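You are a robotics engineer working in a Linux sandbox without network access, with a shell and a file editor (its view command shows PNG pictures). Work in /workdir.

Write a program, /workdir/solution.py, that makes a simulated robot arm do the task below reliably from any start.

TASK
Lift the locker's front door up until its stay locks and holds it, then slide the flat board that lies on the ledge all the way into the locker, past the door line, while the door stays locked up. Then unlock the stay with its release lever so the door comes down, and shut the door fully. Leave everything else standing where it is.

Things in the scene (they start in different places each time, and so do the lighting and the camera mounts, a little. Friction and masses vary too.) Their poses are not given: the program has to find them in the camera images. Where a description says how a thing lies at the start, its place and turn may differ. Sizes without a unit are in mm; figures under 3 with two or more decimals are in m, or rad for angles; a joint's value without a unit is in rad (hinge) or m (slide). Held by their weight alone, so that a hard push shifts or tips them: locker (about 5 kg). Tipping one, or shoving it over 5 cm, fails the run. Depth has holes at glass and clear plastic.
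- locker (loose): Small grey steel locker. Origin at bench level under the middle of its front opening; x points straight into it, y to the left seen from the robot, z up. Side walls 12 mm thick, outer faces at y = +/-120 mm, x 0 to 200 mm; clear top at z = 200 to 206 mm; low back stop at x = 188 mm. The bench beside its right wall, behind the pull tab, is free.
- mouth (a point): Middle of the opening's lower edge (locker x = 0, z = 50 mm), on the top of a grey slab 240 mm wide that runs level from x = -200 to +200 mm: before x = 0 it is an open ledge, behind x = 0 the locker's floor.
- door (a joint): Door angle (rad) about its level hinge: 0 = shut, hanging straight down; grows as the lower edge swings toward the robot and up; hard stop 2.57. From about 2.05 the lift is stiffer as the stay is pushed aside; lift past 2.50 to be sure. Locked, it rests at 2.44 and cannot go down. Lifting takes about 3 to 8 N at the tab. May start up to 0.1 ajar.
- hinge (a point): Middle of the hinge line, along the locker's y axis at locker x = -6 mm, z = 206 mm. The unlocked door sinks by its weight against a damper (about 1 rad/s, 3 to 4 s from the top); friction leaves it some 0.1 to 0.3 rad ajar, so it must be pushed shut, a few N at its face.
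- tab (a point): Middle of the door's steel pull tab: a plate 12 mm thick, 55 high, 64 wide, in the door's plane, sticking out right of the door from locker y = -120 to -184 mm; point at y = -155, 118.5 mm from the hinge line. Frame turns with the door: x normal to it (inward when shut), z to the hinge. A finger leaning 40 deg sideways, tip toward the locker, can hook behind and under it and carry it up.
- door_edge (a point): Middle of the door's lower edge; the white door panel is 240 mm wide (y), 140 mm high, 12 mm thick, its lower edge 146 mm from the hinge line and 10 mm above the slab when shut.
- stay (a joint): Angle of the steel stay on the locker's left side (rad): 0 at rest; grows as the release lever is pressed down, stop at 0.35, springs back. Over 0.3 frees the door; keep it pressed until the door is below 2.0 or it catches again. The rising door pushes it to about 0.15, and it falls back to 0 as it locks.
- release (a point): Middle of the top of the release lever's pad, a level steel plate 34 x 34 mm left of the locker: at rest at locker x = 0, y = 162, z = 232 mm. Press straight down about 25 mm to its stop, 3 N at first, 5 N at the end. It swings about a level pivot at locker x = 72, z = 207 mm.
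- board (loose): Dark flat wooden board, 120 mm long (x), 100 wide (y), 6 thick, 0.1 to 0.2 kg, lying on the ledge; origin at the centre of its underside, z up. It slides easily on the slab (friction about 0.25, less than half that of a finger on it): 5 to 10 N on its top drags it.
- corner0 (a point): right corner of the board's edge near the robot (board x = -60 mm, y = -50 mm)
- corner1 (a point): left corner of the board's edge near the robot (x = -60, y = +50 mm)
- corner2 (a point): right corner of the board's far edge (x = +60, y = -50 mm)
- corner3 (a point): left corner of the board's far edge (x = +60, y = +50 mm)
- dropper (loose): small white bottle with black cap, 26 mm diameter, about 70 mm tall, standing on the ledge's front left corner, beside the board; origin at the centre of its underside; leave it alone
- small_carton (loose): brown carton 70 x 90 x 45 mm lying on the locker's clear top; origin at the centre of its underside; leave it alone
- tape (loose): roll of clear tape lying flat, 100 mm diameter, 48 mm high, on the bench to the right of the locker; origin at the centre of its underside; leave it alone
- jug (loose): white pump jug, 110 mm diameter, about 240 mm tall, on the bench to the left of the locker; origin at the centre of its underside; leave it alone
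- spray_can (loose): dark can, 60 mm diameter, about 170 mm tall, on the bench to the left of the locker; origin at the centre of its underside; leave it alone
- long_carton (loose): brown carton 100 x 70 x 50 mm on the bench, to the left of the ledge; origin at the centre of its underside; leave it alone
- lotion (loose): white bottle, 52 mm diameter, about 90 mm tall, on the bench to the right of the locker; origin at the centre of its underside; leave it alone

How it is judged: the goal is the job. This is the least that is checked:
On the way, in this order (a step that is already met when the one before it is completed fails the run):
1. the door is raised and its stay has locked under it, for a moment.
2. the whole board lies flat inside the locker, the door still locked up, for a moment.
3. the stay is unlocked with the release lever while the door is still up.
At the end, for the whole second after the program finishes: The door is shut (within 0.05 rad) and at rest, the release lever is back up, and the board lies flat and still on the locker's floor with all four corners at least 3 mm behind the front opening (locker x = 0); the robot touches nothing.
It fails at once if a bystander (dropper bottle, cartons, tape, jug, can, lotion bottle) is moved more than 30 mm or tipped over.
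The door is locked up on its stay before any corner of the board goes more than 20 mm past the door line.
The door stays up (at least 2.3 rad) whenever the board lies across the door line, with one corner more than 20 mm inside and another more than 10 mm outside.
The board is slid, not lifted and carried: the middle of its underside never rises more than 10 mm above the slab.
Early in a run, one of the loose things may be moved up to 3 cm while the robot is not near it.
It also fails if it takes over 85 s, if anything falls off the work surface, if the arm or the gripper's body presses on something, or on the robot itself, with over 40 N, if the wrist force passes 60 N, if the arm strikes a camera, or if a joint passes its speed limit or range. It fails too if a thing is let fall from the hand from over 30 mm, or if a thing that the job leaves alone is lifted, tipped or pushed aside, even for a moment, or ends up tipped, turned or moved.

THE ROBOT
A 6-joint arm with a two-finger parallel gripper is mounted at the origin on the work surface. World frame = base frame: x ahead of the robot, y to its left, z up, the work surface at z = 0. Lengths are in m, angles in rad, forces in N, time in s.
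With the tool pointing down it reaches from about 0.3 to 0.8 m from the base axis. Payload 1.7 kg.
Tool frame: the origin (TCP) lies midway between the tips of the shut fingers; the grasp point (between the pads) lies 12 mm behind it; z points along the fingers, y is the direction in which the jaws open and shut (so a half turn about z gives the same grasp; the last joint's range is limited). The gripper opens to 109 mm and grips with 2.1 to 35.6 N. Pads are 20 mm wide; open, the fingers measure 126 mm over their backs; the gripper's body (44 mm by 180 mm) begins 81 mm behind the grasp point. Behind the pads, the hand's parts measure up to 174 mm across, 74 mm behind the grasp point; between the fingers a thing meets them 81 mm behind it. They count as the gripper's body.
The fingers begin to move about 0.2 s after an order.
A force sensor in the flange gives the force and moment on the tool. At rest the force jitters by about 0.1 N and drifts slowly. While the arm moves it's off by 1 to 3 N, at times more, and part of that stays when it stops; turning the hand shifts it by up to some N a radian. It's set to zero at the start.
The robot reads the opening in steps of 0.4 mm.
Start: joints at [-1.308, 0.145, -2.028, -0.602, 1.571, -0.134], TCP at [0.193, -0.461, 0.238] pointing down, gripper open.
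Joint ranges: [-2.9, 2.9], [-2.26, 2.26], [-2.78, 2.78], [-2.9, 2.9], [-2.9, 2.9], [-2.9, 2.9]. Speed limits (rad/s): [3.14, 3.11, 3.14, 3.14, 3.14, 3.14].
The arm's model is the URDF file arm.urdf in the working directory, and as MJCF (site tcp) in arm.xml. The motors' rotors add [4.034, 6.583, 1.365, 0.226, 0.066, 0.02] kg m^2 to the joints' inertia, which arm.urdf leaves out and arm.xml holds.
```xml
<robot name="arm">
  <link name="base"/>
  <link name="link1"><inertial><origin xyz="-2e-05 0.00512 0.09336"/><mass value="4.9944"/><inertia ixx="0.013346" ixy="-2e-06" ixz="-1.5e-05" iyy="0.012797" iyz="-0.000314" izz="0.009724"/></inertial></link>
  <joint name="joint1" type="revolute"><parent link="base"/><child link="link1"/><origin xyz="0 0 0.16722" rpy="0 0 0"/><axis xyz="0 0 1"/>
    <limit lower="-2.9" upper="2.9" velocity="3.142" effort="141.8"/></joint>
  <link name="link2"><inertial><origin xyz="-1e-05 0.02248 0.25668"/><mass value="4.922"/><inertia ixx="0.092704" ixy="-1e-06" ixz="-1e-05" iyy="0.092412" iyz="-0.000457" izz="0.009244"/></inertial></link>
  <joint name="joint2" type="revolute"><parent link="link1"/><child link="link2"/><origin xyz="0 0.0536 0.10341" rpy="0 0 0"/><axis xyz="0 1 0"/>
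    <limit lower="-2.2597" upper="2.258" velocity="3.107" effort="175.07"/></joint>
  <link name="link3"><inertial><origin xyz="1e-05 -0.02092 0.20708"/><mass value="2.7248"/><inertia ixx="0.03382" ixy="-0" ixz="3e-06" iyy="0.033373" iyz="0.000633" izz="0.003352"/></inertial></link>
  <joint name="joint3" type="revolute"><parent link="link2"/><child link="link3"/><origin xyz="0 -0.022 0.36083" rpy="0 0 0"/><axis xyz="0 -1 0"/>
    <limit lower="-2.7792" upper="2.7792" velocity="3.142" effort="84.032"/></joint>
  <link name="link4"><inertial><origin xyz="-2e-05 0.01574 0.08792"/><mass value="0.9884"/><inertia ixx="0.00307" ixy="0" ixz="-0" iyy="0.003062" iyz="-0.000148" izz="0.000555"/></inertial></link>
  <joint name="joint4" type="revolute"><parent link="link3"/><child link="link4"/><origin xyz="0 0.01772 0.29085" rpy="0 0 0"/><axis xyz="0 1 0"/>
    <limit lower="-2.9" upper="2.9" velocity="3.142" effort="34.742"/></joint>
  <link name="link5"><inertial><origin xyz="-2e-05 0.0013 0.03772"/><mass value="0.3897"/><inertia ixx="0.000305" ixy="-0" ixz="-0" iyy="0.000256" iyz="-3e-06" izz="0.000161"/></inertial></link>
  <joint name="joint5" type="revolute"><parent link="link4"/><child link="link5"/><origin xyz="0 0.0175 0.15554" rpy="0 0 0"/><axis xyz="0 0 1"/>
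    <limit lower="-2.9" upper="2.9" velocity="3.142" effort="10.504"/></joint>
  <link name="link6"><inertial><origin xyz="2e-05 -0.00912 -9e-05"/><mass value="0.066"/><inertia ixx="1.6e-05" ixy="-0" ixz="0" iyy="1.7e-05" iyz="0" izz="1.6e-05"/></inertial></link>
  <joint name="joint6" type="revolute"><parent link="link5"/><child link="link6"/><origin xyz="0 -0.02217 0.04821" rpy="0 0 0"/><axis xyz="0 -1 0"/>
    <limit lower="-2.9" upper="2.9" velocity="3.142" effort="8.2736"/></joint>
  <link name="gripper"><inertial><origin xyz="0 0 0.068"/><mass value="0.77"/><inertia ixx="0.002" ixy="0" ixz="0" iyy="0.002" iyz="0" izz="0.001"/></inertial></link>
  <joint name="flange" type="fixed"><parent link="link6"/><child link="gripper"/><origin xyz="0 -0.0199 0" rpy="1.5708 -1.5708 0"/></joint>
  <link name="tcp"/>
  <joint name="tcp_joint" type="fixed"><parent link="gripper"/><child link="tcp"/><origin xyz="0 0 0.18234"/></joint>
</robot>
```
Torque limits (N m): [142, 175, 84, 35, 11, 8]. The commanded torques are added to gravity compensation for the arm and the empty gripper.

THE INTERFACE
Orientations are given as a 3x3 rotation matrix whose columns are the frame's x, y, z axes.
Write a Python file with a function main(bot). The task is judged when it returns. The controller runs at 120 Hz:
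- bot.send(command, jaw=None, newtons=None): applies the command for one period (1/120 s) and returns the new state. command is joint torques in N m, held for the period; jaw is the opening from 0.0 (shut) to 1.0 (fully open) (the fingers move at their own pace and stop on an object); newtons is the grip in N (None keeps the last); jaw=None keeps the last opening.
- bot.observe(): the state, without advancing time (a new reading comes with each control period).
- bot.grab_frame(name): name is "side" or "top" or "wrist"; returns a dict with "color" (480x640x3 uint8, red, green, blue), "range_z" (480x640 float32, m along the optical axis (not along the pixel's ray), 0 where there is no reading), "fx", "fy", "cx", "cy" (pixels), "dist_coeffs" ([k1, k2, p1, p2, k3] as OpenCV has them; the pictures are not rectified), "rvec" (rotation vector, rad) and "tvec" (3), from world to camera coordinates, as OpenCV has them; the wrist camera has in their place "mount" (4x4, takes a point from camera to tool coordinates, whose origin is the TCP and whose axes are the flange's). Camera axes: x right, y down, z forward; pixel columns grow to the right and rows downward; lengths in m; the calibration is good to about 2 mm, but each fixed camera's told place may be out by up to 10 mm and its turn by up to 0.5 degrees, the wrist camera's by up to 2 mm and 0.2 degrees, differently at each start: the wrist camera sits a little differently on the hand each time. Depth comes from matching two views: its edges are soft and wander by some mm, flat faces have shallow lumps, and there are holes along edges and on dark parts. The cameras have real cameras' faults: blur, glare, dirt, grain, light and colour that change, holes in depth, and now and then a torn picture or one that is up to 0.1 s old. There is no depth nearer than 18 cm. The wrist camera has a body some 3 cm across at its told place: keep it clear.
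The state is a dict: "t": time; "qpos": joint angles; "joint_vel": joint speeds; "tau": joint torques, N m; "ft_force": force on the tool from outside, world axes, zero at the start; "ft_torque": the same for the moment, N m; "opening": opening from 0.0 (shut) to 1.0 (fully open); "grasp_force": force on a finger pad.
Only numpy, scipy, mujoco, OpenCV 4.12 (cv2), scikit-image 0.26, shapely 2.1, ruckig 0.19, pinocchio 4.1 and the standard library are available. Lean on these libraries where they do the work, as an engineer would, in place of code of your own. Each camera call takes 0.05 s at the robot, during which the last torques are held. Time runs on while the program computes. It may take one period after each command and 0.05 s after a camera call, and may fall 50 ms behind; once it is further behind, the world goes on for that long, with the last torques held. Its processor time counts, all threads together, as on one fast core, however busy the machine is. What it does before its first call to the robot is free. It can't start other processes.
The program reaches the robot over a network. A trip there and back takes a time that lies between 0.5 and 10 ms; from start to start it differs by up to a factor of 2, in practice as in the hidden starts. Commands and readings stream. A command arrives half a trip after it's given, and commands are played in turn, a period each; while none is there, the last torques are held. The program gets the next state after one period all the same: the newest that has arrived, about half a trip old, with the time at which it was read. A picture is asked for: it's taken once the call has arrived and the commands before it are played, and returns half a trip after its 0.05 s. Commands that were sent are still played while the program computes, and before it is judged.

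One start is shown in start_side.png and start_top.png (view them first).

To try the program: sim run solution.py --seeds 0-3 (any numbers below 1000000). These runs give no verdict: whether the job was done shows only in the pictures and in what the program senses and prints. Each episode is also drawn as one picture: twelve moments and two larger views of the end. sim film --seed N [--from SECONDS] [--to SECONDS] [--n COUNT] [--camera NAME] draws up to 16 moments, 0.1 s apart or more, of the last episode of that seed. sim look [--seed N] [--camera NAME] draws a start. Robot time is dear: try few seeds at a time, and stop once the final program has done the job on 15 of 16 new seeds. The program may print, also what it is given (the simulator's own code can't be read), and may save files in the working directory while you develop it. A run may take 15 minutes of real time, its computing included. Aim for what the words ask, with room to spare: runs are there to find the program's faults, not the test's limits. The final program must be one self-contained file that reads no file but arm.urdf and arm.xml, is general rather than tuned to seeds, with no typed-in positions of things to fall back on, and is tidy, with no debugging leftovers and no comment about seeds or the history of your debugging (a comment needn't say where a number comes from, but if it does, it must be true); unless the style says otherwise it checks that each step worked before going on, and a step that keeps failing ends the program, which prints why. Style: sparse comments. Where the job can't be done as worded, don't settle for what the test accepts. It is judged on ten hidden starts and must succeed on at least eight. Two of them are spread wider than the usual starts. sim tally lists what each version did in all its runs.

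View /workdir/start_side.png

View /workdir/start_top.png

```bash
cd /workdir; ls -la; cat arm.xml; sim --help; nproc
```

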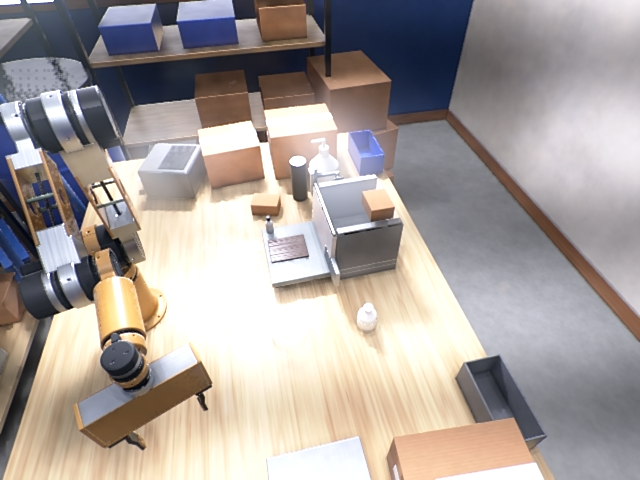

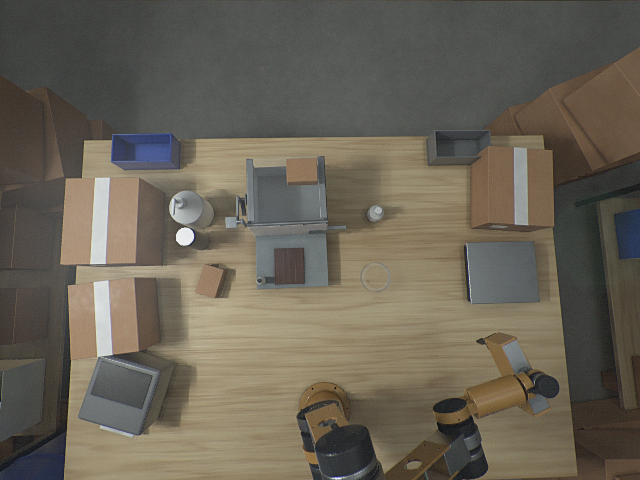

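```text
total 836
drwxr-xr-x  3 agent agent   4096 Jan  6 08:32 .
drwxr-xr-x 23 root  root    4096 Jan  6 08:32 ..
-rw-r--r--  1 agent agent   3046 Jan  1  1970 arm.urdf
-rw-r--r--  1 agent agent   2083 Jan  1  1970 arm.xml
drwxr-xr-x  2 agent agent   4096 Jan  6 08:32 pics
-rw-r--r--  1 agent agent 368482 Jan  1  1970 start_side.png
-rw-r--r--  1 agent agent 466149 Jan  1  1970 start_top.png
<mujoco model="arm">
  <compiler angle="radian" eulerseq="XYZ"/>
  <worldbody>
    <body name="link1" pos="0 0 0.16722" euler="0 0 0">
      <joint name="joint1" axis="0 0 1" range="-2.9 2.9" armature="4.03"/>
      <inertial pos="-2e-05 0.00512 0.09336" mass="4.9944" fullinertia="0.013346 0.012797 0.009724 -2e-06 -1.5e-05 -0.000314"/>
      <body name="link2" pos="0 0.0536 0.10341" euler="0 0 0">
        <joint name="joint2" axis="0 1 0" range="-2.2597 2.258" armature="6.58"/>
        <inertial pos="-1e-05 0.02248 0.25668" mass="4.922" fullinertia="0.092704 0.092412 0.009244 -1e-06 -1e-05 -0.000457"/>
        <body name="link3" pos="0 -0.022 0.36083" euler="0 0 0">
          <joint name="joint3" axis="0 -1 0" range="-2.7792 2.7792" armature="1.37"/>
          <inertial pos="1e-05 -0.02092 0.20708" mass="2.7248" fullinertia="0.03382 0.033373 0.003352 -0 3e-06 0.000633"/>
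          <body name="link4" pos="0 0.01772 0.29085" euler="0 0 0">
            <joint name="joint4" axis="0 1 0" range="-2.9 2.9" armature="0.226"/>
            <inertial pos="-2e-05 0.01574 0.08792" mass="0.9884" fullinertia="0.00307 0.003062 0.000555 0 -0 -0.000148"/>
            <body name="link5" pos="0 0.0175 0.15554" euler="0 0 0">
              <joint name="joint5" axis="0 0 1" range="-2.9 2.9" armature="0.0662"/>
              <inertial pos="-2e-05 0.0013 0.03772" mass="0.3897" fullinertia="0.000305 0.000256 0.000161 -0 -0 -3e-06"/>
              <body name="link6" pos="0 -0.02217 0.04821" euler="0 0 0">
                <joint name="joint6" axis="0 -1 0" range="-2.9 2.9" armature="0.0197"/>
                <inertial pos="2e-05 -0.00912 -9e-05" mass="0.066" fullinertia="1.6e-05 1.7e-05 1.6e-05 -0 0 0"/>
                <body name="gripper" pos="0 -0.0199 0" euler="1.5708 -1.5708 0">
                  <inertial pos="0 0 0.068" mass="0.77" diaginertia="0.002 0.002 0.001"/>
                  <site name="tcp" pos="0 0 0.18234"/>
                </body>
              </body>
            </body>
          </body>
        </body>
      </body>
    </body>
  </worldbody>
</mujoco>usage: sim [-h] {run,look,film,tally} ...

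positional arguments:
  {run,look,film,tally}

options:
  -h, --help            show this help message and exit
4
```

```bash
cd /workdir; sim run --help; sim look --help; sim film --help; for s in 1 2 3 4 5 6; do sim look --seed $s; done; ls pics
```

```bash
cd /workdir; python -c "
import cv2
a=cv2.imread('start_top.png')[130:320,160:410];b=cv2.imread('start_side.png')[130:320,220:470]
cv2.imwrite('/tmp/z.png',cv2.resize(cv2.vconcat([a,b]),None,fx=4,fy=4,interpolation=cv2.INTER_CUBIC))"; python -c "import matplotlib" 
```

View /tmp/z.png

```text
usage: sim run [-h] [--seeds SEEDS] [--film] program

positional arguments:
  program

options:
  -h, --help     show this help message and exit
  --seeds SEEDS
  --film
usage: sim look [-h] [--seed SEED] [--camera CAMERA]

options:
  -h, --help       show this help message and exit
  --seed SEED
  --camera CAMERA
usage: sim film [-h] [--seed SEED] [--from START] [--to STOP] [--n N]
                [--camera CAMERA]

options:
  -h, --help       show this help message and exit
  --seed SEED
  --from START
  --to STOP
  --n N
  --camera CAMERA
picture: /workdir/pics/look_1.png
picture: /workdir/pics/look_2.png
picture: /workdir/pics/look_3.png
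picture: /workdir/pics/look_4.png
picture: /workdir/pics/look_5.png
picture: /workdir/pics/look_6.png
look_1.png
look_2.png
look_3.png
look_4.png
look_5.png
look_6.png
```

```text
Traceback (most recent call last):
  File "<string>", line 1, in <module>
    import matplotlib
ModuleNotFoundError: No module named 'matplotlib'
```

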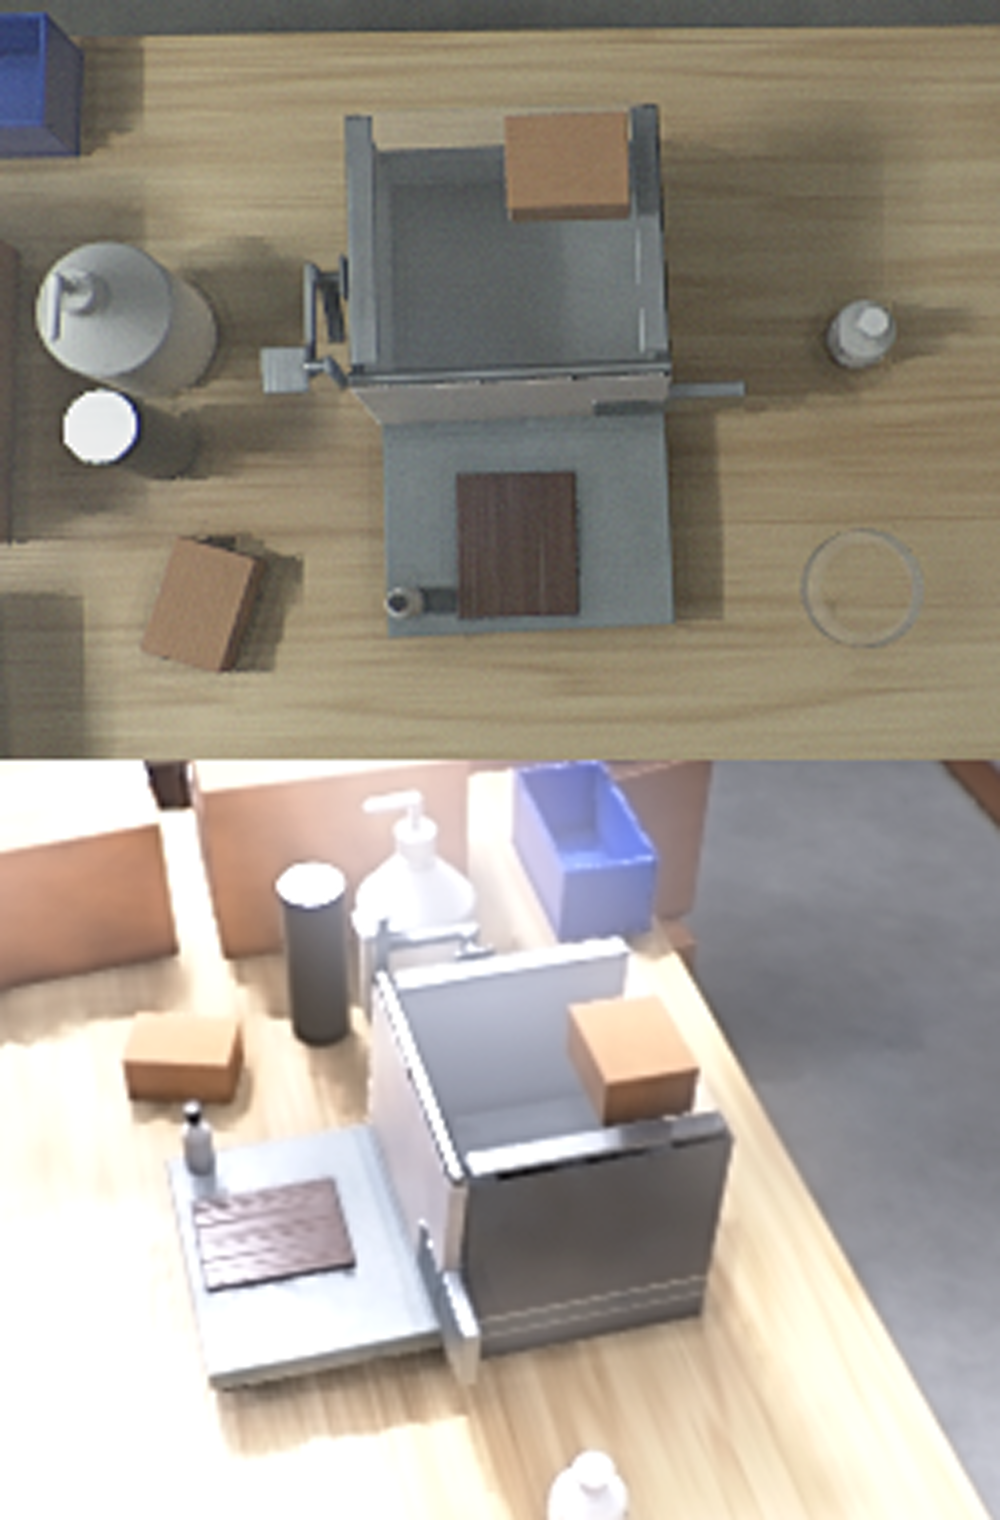

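```bash
cd /workdir; python -c "
import cv2
ims=[cv2.imread(f'pics/look_{i}.png') for i in range(1,7)];print(ims[0].shape)
cv2.imwrite('/tmp/z.png',cv2.vconcat(ims[:3]));cv2.imwrite('/tmp/z2.png',cv2.vconcat(ims[3:]))"
```

View /tmp/z.png

View /tmp/z2.png

```text
(480, 640, 3)
```

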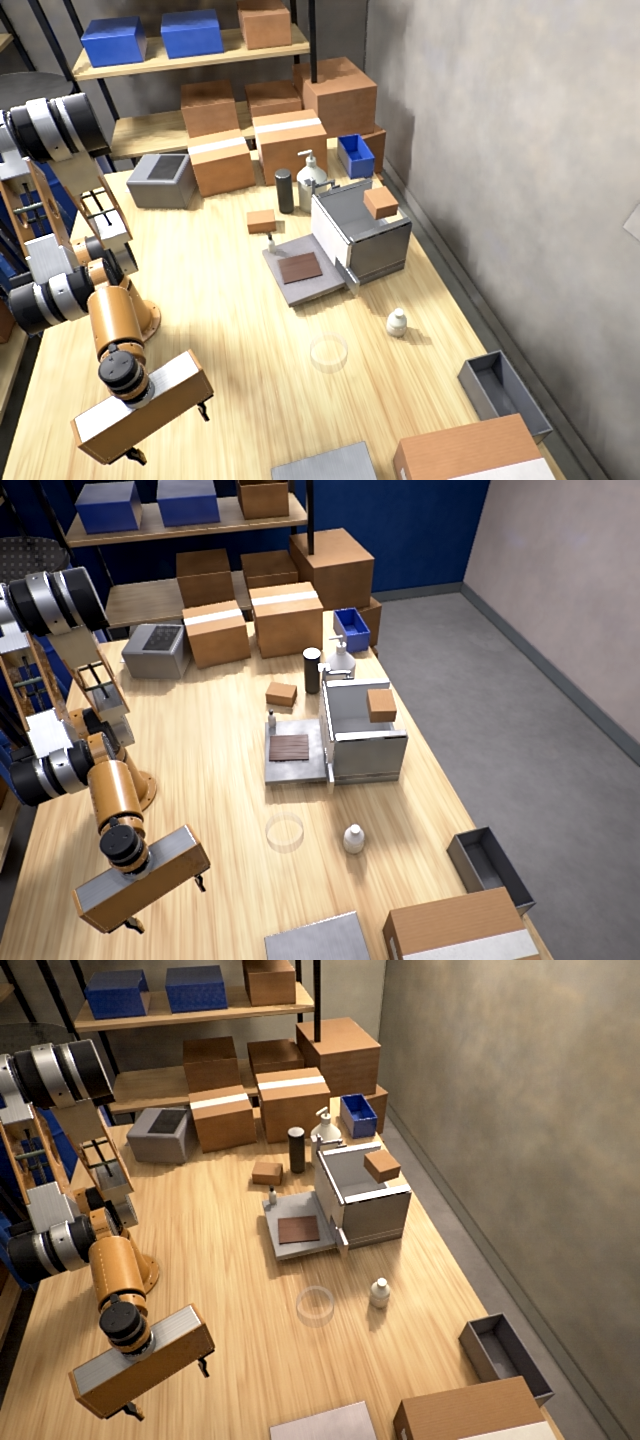

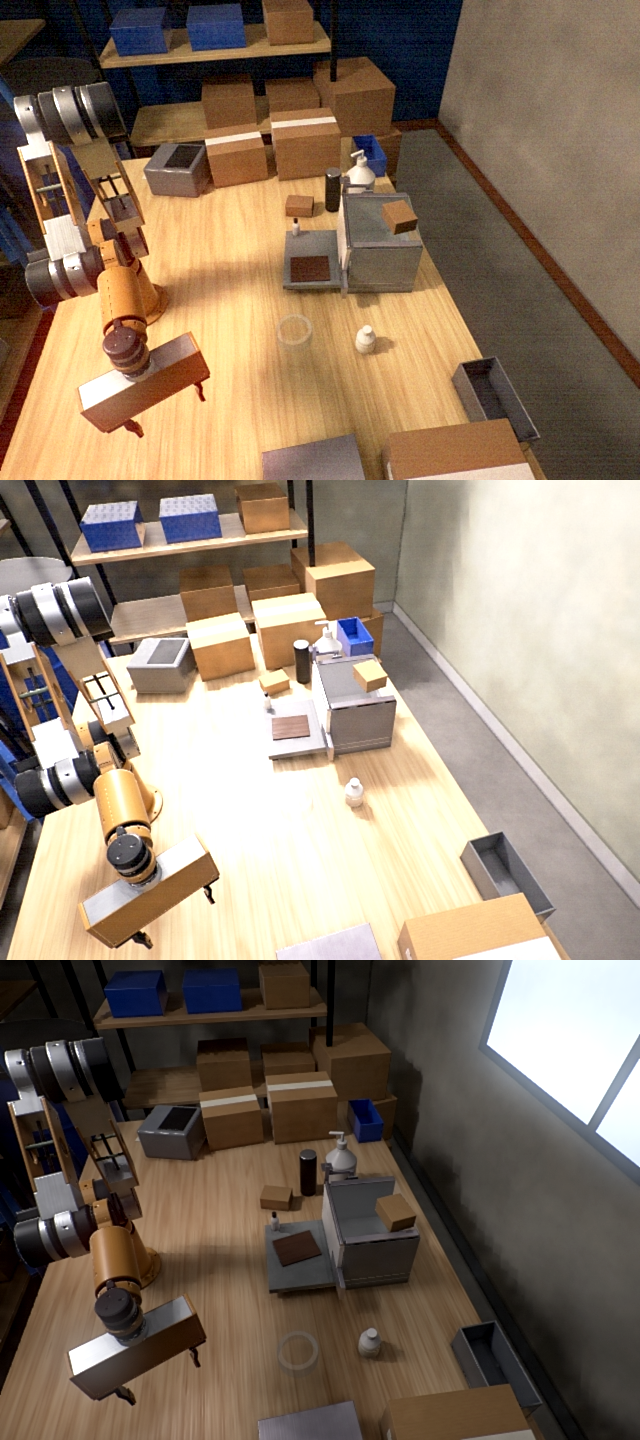

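```bash
cd /workdir; mkdir -p dev; cat > dev/probe0.py <<'E'
import numpy as np, pickle, time
def main(bot):
    s=bot.observe(); print(s)
    d={n:bot.grab_frame(n) for n in ("side","top","wrist")}
    for n in d: print(n,{k:v for k,v in d[n].items() if k not in("color","range_z")})
    d['s']=bot.observe(); print(d['s'])
    pickle.dump(d,open(f'dev/p0_{time.time():.3f}.pkl','wb'))
E
sim run dev/probe0.py --seeds 0; ls dev; sim tally
```

```text
seed 0: ran (1.46 s)
  peaks (forces smoothed over 0.04 s; joint_speed as a share of its limit): {'wrist_N': 0.03, 'joint_speed': 0.0}
  printed:
    {'t': 0.0, 'qpos': array([-1.30800108,  0.14559338, -2.02911268, -0.6019211 ,  1.57079996,
           -0.13400306]), 'joint_vel': array([ 3.20437384e-04, -1.85160966e-04, -6.46201491e-04, -2.65650167e-04,
           -5.33435178e-04, -1.92323281e-05]), 'tau': array([ 7.13573461e-03, -1.72965517e+01,  1.29755209e+01, -3.18349047e+00,
           -1.76635187e-03,  3.53410247e-03]), 'ft_force': array([0., 0., 0.]), 'ft_torque': array([-8.65814297e-05, -1.21822838e-03,  7.36919014e-04]), 'grasp_force': 0.0, 'opening': 0.9987129987129987}
    side {'fx': 391.97, 'fy': 391.51, 'cx': 324.31, 'cy': 243.04, 'dist_coeffs': array([-5.293e-02,  5.821e-02,  7.000e-05,  2.400e-04, -1.911e-02]), 'rvec': array([ 2.33075464, -0.28020137,  0.12157106]), 'tvec': array([-0.5792838 ,  0.20966831,  1.13424236])}
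    top {'fx': 366.35, 'fy': 366.46, 'cx': 321.98, 'cy': 233.03, 'dist_coeffs': array([-0.0326 ,  0.03686, -0.00016, -0.00024, -0.01284]), 'rvec': array([ 2.13434675, -2.15590233,  0.16232492]), 'tvec': array([0.0104703 , 0.61636367, 1.2038069 ])}
    wrist {'fx': 389.89, 'fy': 389.47, 'cx': 322.25, 'cy': 238.93, 'dist_coeffs': array([-5.504e-02,  6.295e-02, -9.800e-04,  9.000e-05, -2.065e-02]), 'mount': array([[-6.61505767e-05, -9.55977449e-01, -2.93440134e-01,
             8.15376746e-02],
           [ 9.99999907e-01, -1.88507145e-04,  3.88692601e-04,
            -9.81012536e-03],
           [-4.26896923e-04, -2.93440081e-01,  9.55977373e-01,
            -1.63343198e-01],
           [ 0.00000000e+00,  0.00000000e+00,  0.00000000e+00,
             1.00000000e+00]])}
    {'t': 0.1583, 'qpos': array([-1.30799872,  0.14559749, -2.02911675, -0.60191943,  1.57079957,
           -0.13399945]), 'joint_vel': array([ 7.92131000e-04, -4.89590241e-04, -1.17245495e-04, -6.42349608e-05,
           -2.53402120e-04,  2.77201300e-04]), 'tau': array([ 1.33109553e-02, -1.73747273e+01,  1.30303430e+01, -3.26870244e+00,
            5.24030226e-03, -6.92897239e-03]), 'ft_force': array([-0.22353081,  0.11874471, -0.2816548 ]), 'ft_torque': array([-0.00225532,  0.0033754 , -0.0003798 ]), 'grasp_force': 0.0, 'opening': 0.9987129987129987}
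1 run
p0_1799224502.458.pkl
probe0.py
version 1, dev/probe0.py: 1 runs, on seeds 0; peak wrist force 0 N, highest fall 0 mm, largest shift of a thing to be left alone 0 mm
The program as it stands hasn't run.
```

```bash
cd /workdir; cat > dev/v.py <<'E'
import pickle,glob,cv2,numpy as np,mujoco
d=pickle.load(open(sorted(glob.glob('dev/p0*'))[0],'rb'))
rows=[]
for n in("side","top","wrist"):
    f=d[n]; z=f['range_z']
    if n!='wrist':
        R=cv2.Rodrigues(f['rvec'])[0];print(n,-R.T@f['tvec'])
        K=np.array([[f['fx'],0,f['cx']],[0,f['fy'],f['cy']],[0,0,1]])
        uv=np.stack(np.meshgrid(np.arange(640.),np.arange(480.)),-1).reshape(-1,1,2)
        r=cv2.undistortPoints(uv,K,f['dist_coeffs']).reshape(480,640,2)
        P=(np.dstack([r*z[...,None],z])-f['tvec'])@R
        h=(P[...,2]+.02)/.3
    else: h=z/.6
    c=cv2.applyColorMap((np.clip(h,0,1)*255).astype('u1'),cv2.COLORMAP_TURBO);c[z==0]=0
    rows.append(np.hstack([f['color'][...,::-1],c]))
cv2.imwrite('/tmp/z.png',np.vstack(rows))
m=mujoco.MjModel.from_xml_path('arm.xml');D=mujoco.MjData(m);D.qpos[:]=d['s']['qpos'];mujoco.mj_forward(m,D);print(D.site_xpos,D.site_xmat.reshape(3,3))
E
python dev/v.py
```

View /tmp/z.png

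```text
side [ 0.40193259 -0.78323902  0.94394018]
top [0.43119468 0.00803952 1.28186246]
[[ 0.19313418 -0.46069934  0.23765997]] [[ 3.86462348e-01 -9.22305042e-01 -5.12654901e-04]
 [-9.22303059e-01 -3.86462591e-01  1.93213093e-03]
 [-1.98013604e-03 -2.73872673e-04 -9.99998002e-01]]
```

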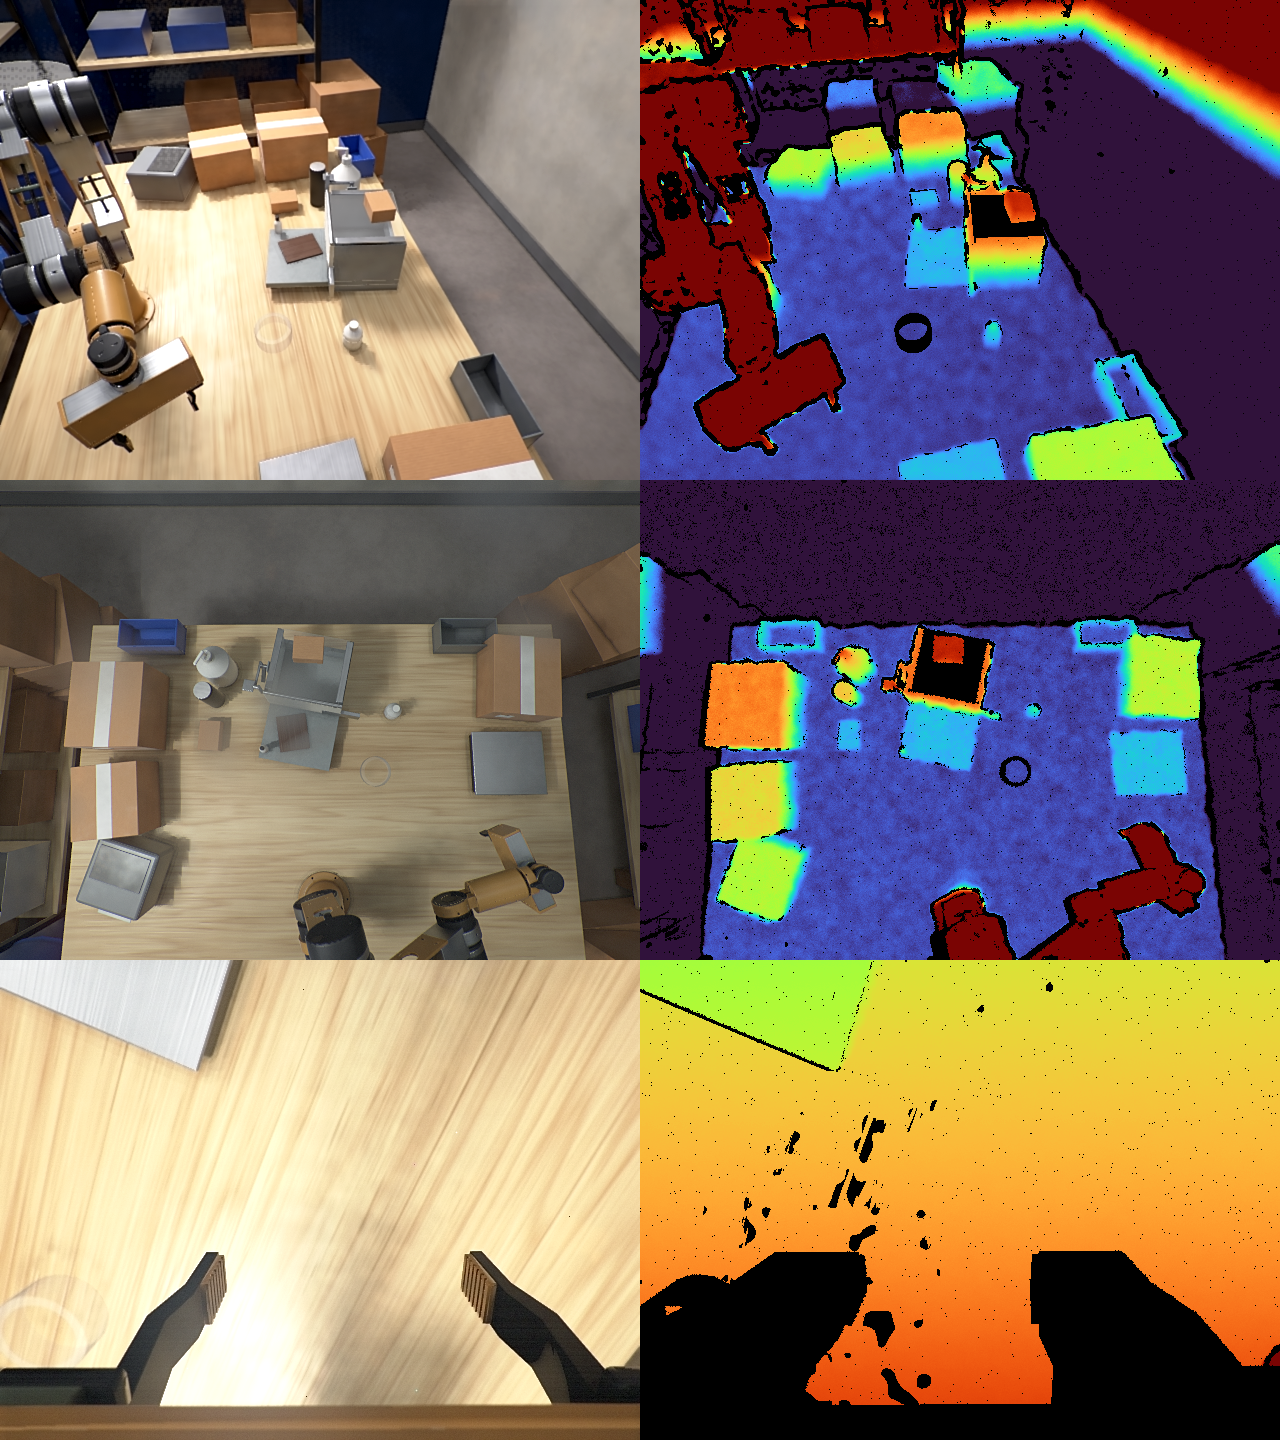

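```bash
cd /workdir; cat > dev/probe1.py <<'E'
import numpy as np, pickle, time, mujoco
from scipy.spatial.transform import Rotation as Rot
m=mujoco.MjModel.from_xml_path('arm.xml');d=mujoco.MjData(m);m.opt.gravity[:]=0
DT=1/120
def fk(q):
    d.qpos[:]=q;mujoco.mj_kinematics(m,d);mujoco.mj_comPos(m,d);return d.site_xpos[0].copy(),d.site_xmat[0].reshape(3,3).copy()
def ik(p,R,q):
    q=np.array(q,float);J=np.zeros((6,6))
    for i in range(200):
        a,B=fk(q);e=np.r_[p-a,Rot.from_matrix(R@B.T).as_rotvec()]
        if np.linalg.norm(e)<1e-6:return q
        mujoco.mj_jacSite(m,d,J[:3],J[3:],0);s=np.linalg.solve(J.T@J+1e-5*np.eye(6),J.T@e);q+=s*min(1,.2/abs(s).max())
    raise RuntimeError
def frame(z,x):
    z=np.array(z,float);z/=np.linalg.norm(z);y=np.cross(z,x);y/=np.linalg.norm(y);return np.c_[np.cross(y,z),y,z]
q0=np.array([-1.308, 0.145, -2.028, -0.602, 1.571, -0.134])
qa=ik([.45,-.1,.30],frame([.4,.5,-1],[.5,.8,0]),[-.4,.1,-1.8,-.5,1.5,0])
qb=ik([.47,.0,.25],frame([.6,.4,-.7],[.5,.4,0]),qa)
qc=ik([.40,.1,.25],frame([.6,0,-.8],[1,0,0]),qb)
qg=ik([.38,-.50,.40],frame([0,0,-1],[.6,-.8,0]),q0)
if __name__=='__main__': print(qa,qb,qc,qg)
def main(bot):
    log=[];fr=[];S=[bot.observe()];I=np.zeros(6);ref=[S[0]['qpos'].copy()]
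    def tick(q,v,a,jaw=0):
        s=S[0];d.qpos[:]=s['qpos'];d.qvel[:]=v;mujoco.mj_forward(m,d)
        e=q-s['qpos'];I[:]+=e*DT*5
        d.qacc[:]=a+324*(e+I)+30*(v-s['joint_vel']);mujoco.mj_inverse(m,d);u=d.qfrc_inverse.copy()
        S[0]=bot.send(u,jaw=jaw);log.append(np.r_[s['t'],q,s['qpos'],s['joint_vel'],u,s['ft_force'],s['tau']])
    def move(q,T):
        a=ref[0];D=q-a
        for k in range(int(T/DT)+1):
            x=k*DT/T;tick(a+D*(10*x**3-15*x**4+6*x**5),D*30*x*x*(1-x)**2/T,D*60*x*(1-x)*(1-2*x)/T/T)
        for k in range(50):tick(q,0*q,0*q)
        ref[0]=q.copy()
    def snap(*ns):
        for n in ns:
            f=bot.grab_frame(n);S[0]=bot.observe();f['q']=S[0]['qpos'];f['name']=n;fr.append(f)
    snap('top','side')
    up=q0.copy();up[1]-=.2;up[2]+=.2;move(up,1)
    for q,T in((qa,2),(qb,1.5),(qc,2)):
        move(q,T);snap('wrist')
    move(qa,2);move(qg,2.5);snap('side','top')
    for q5,q6 in((1.57,1.57),(.6,1.57),(2.9-.1,0),(1.57,-1.5),(1.57,-2.8),(1.57,2.8)):
        q=qg.copy();q[4]=q5;q[5]=q6;move(q,max(1.5,abs(q-ref[0]).max()*.9));snap('side','top','wrist')
    a=S[0]['qpos'].copy()
    for k in range(60):s=bot.send(np.zeros(6))
    print('drift',s['qpos']-a)
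    pickle.dump((fr,np.array(log)),open('dev/p1.pkl','wb'))
E
python dev/probe1.py && sim run dev/probe1.py --seeds 1
```

```text
[-0.63815033 -0.10878191 -2.20193554 -0.54578206  2.13990297 -1.66501425] [-0.45318889  0.40347123 -2.67342391 -1.98595868  2.23856184 -0.99608208] [ 0.12252233  0.45275467 -2.84660595 -2.368457    1.49739719  0.09819083] [-1.02752668  0.36964849 -1.14155646  0.05959091  1.57079268 -0.10023513]
seed 1: ran (32.27 s, 0.05 s of it while the program computed)
  peaks (forces smoothed over 0.04 s; joint_speed as a share of its limit): {'wrist_N': 3.69, 'joint_speed': 0.67}
  printed:
    drift [-1.59901404e-06  9.71607035e-06 -5.24720686e-04  6.91314143e-06
     -1.79316509e-06  5.60745424e-07]
seed 1 drawn, picture: /workdir/pics/film_2_1.png
1 run
```

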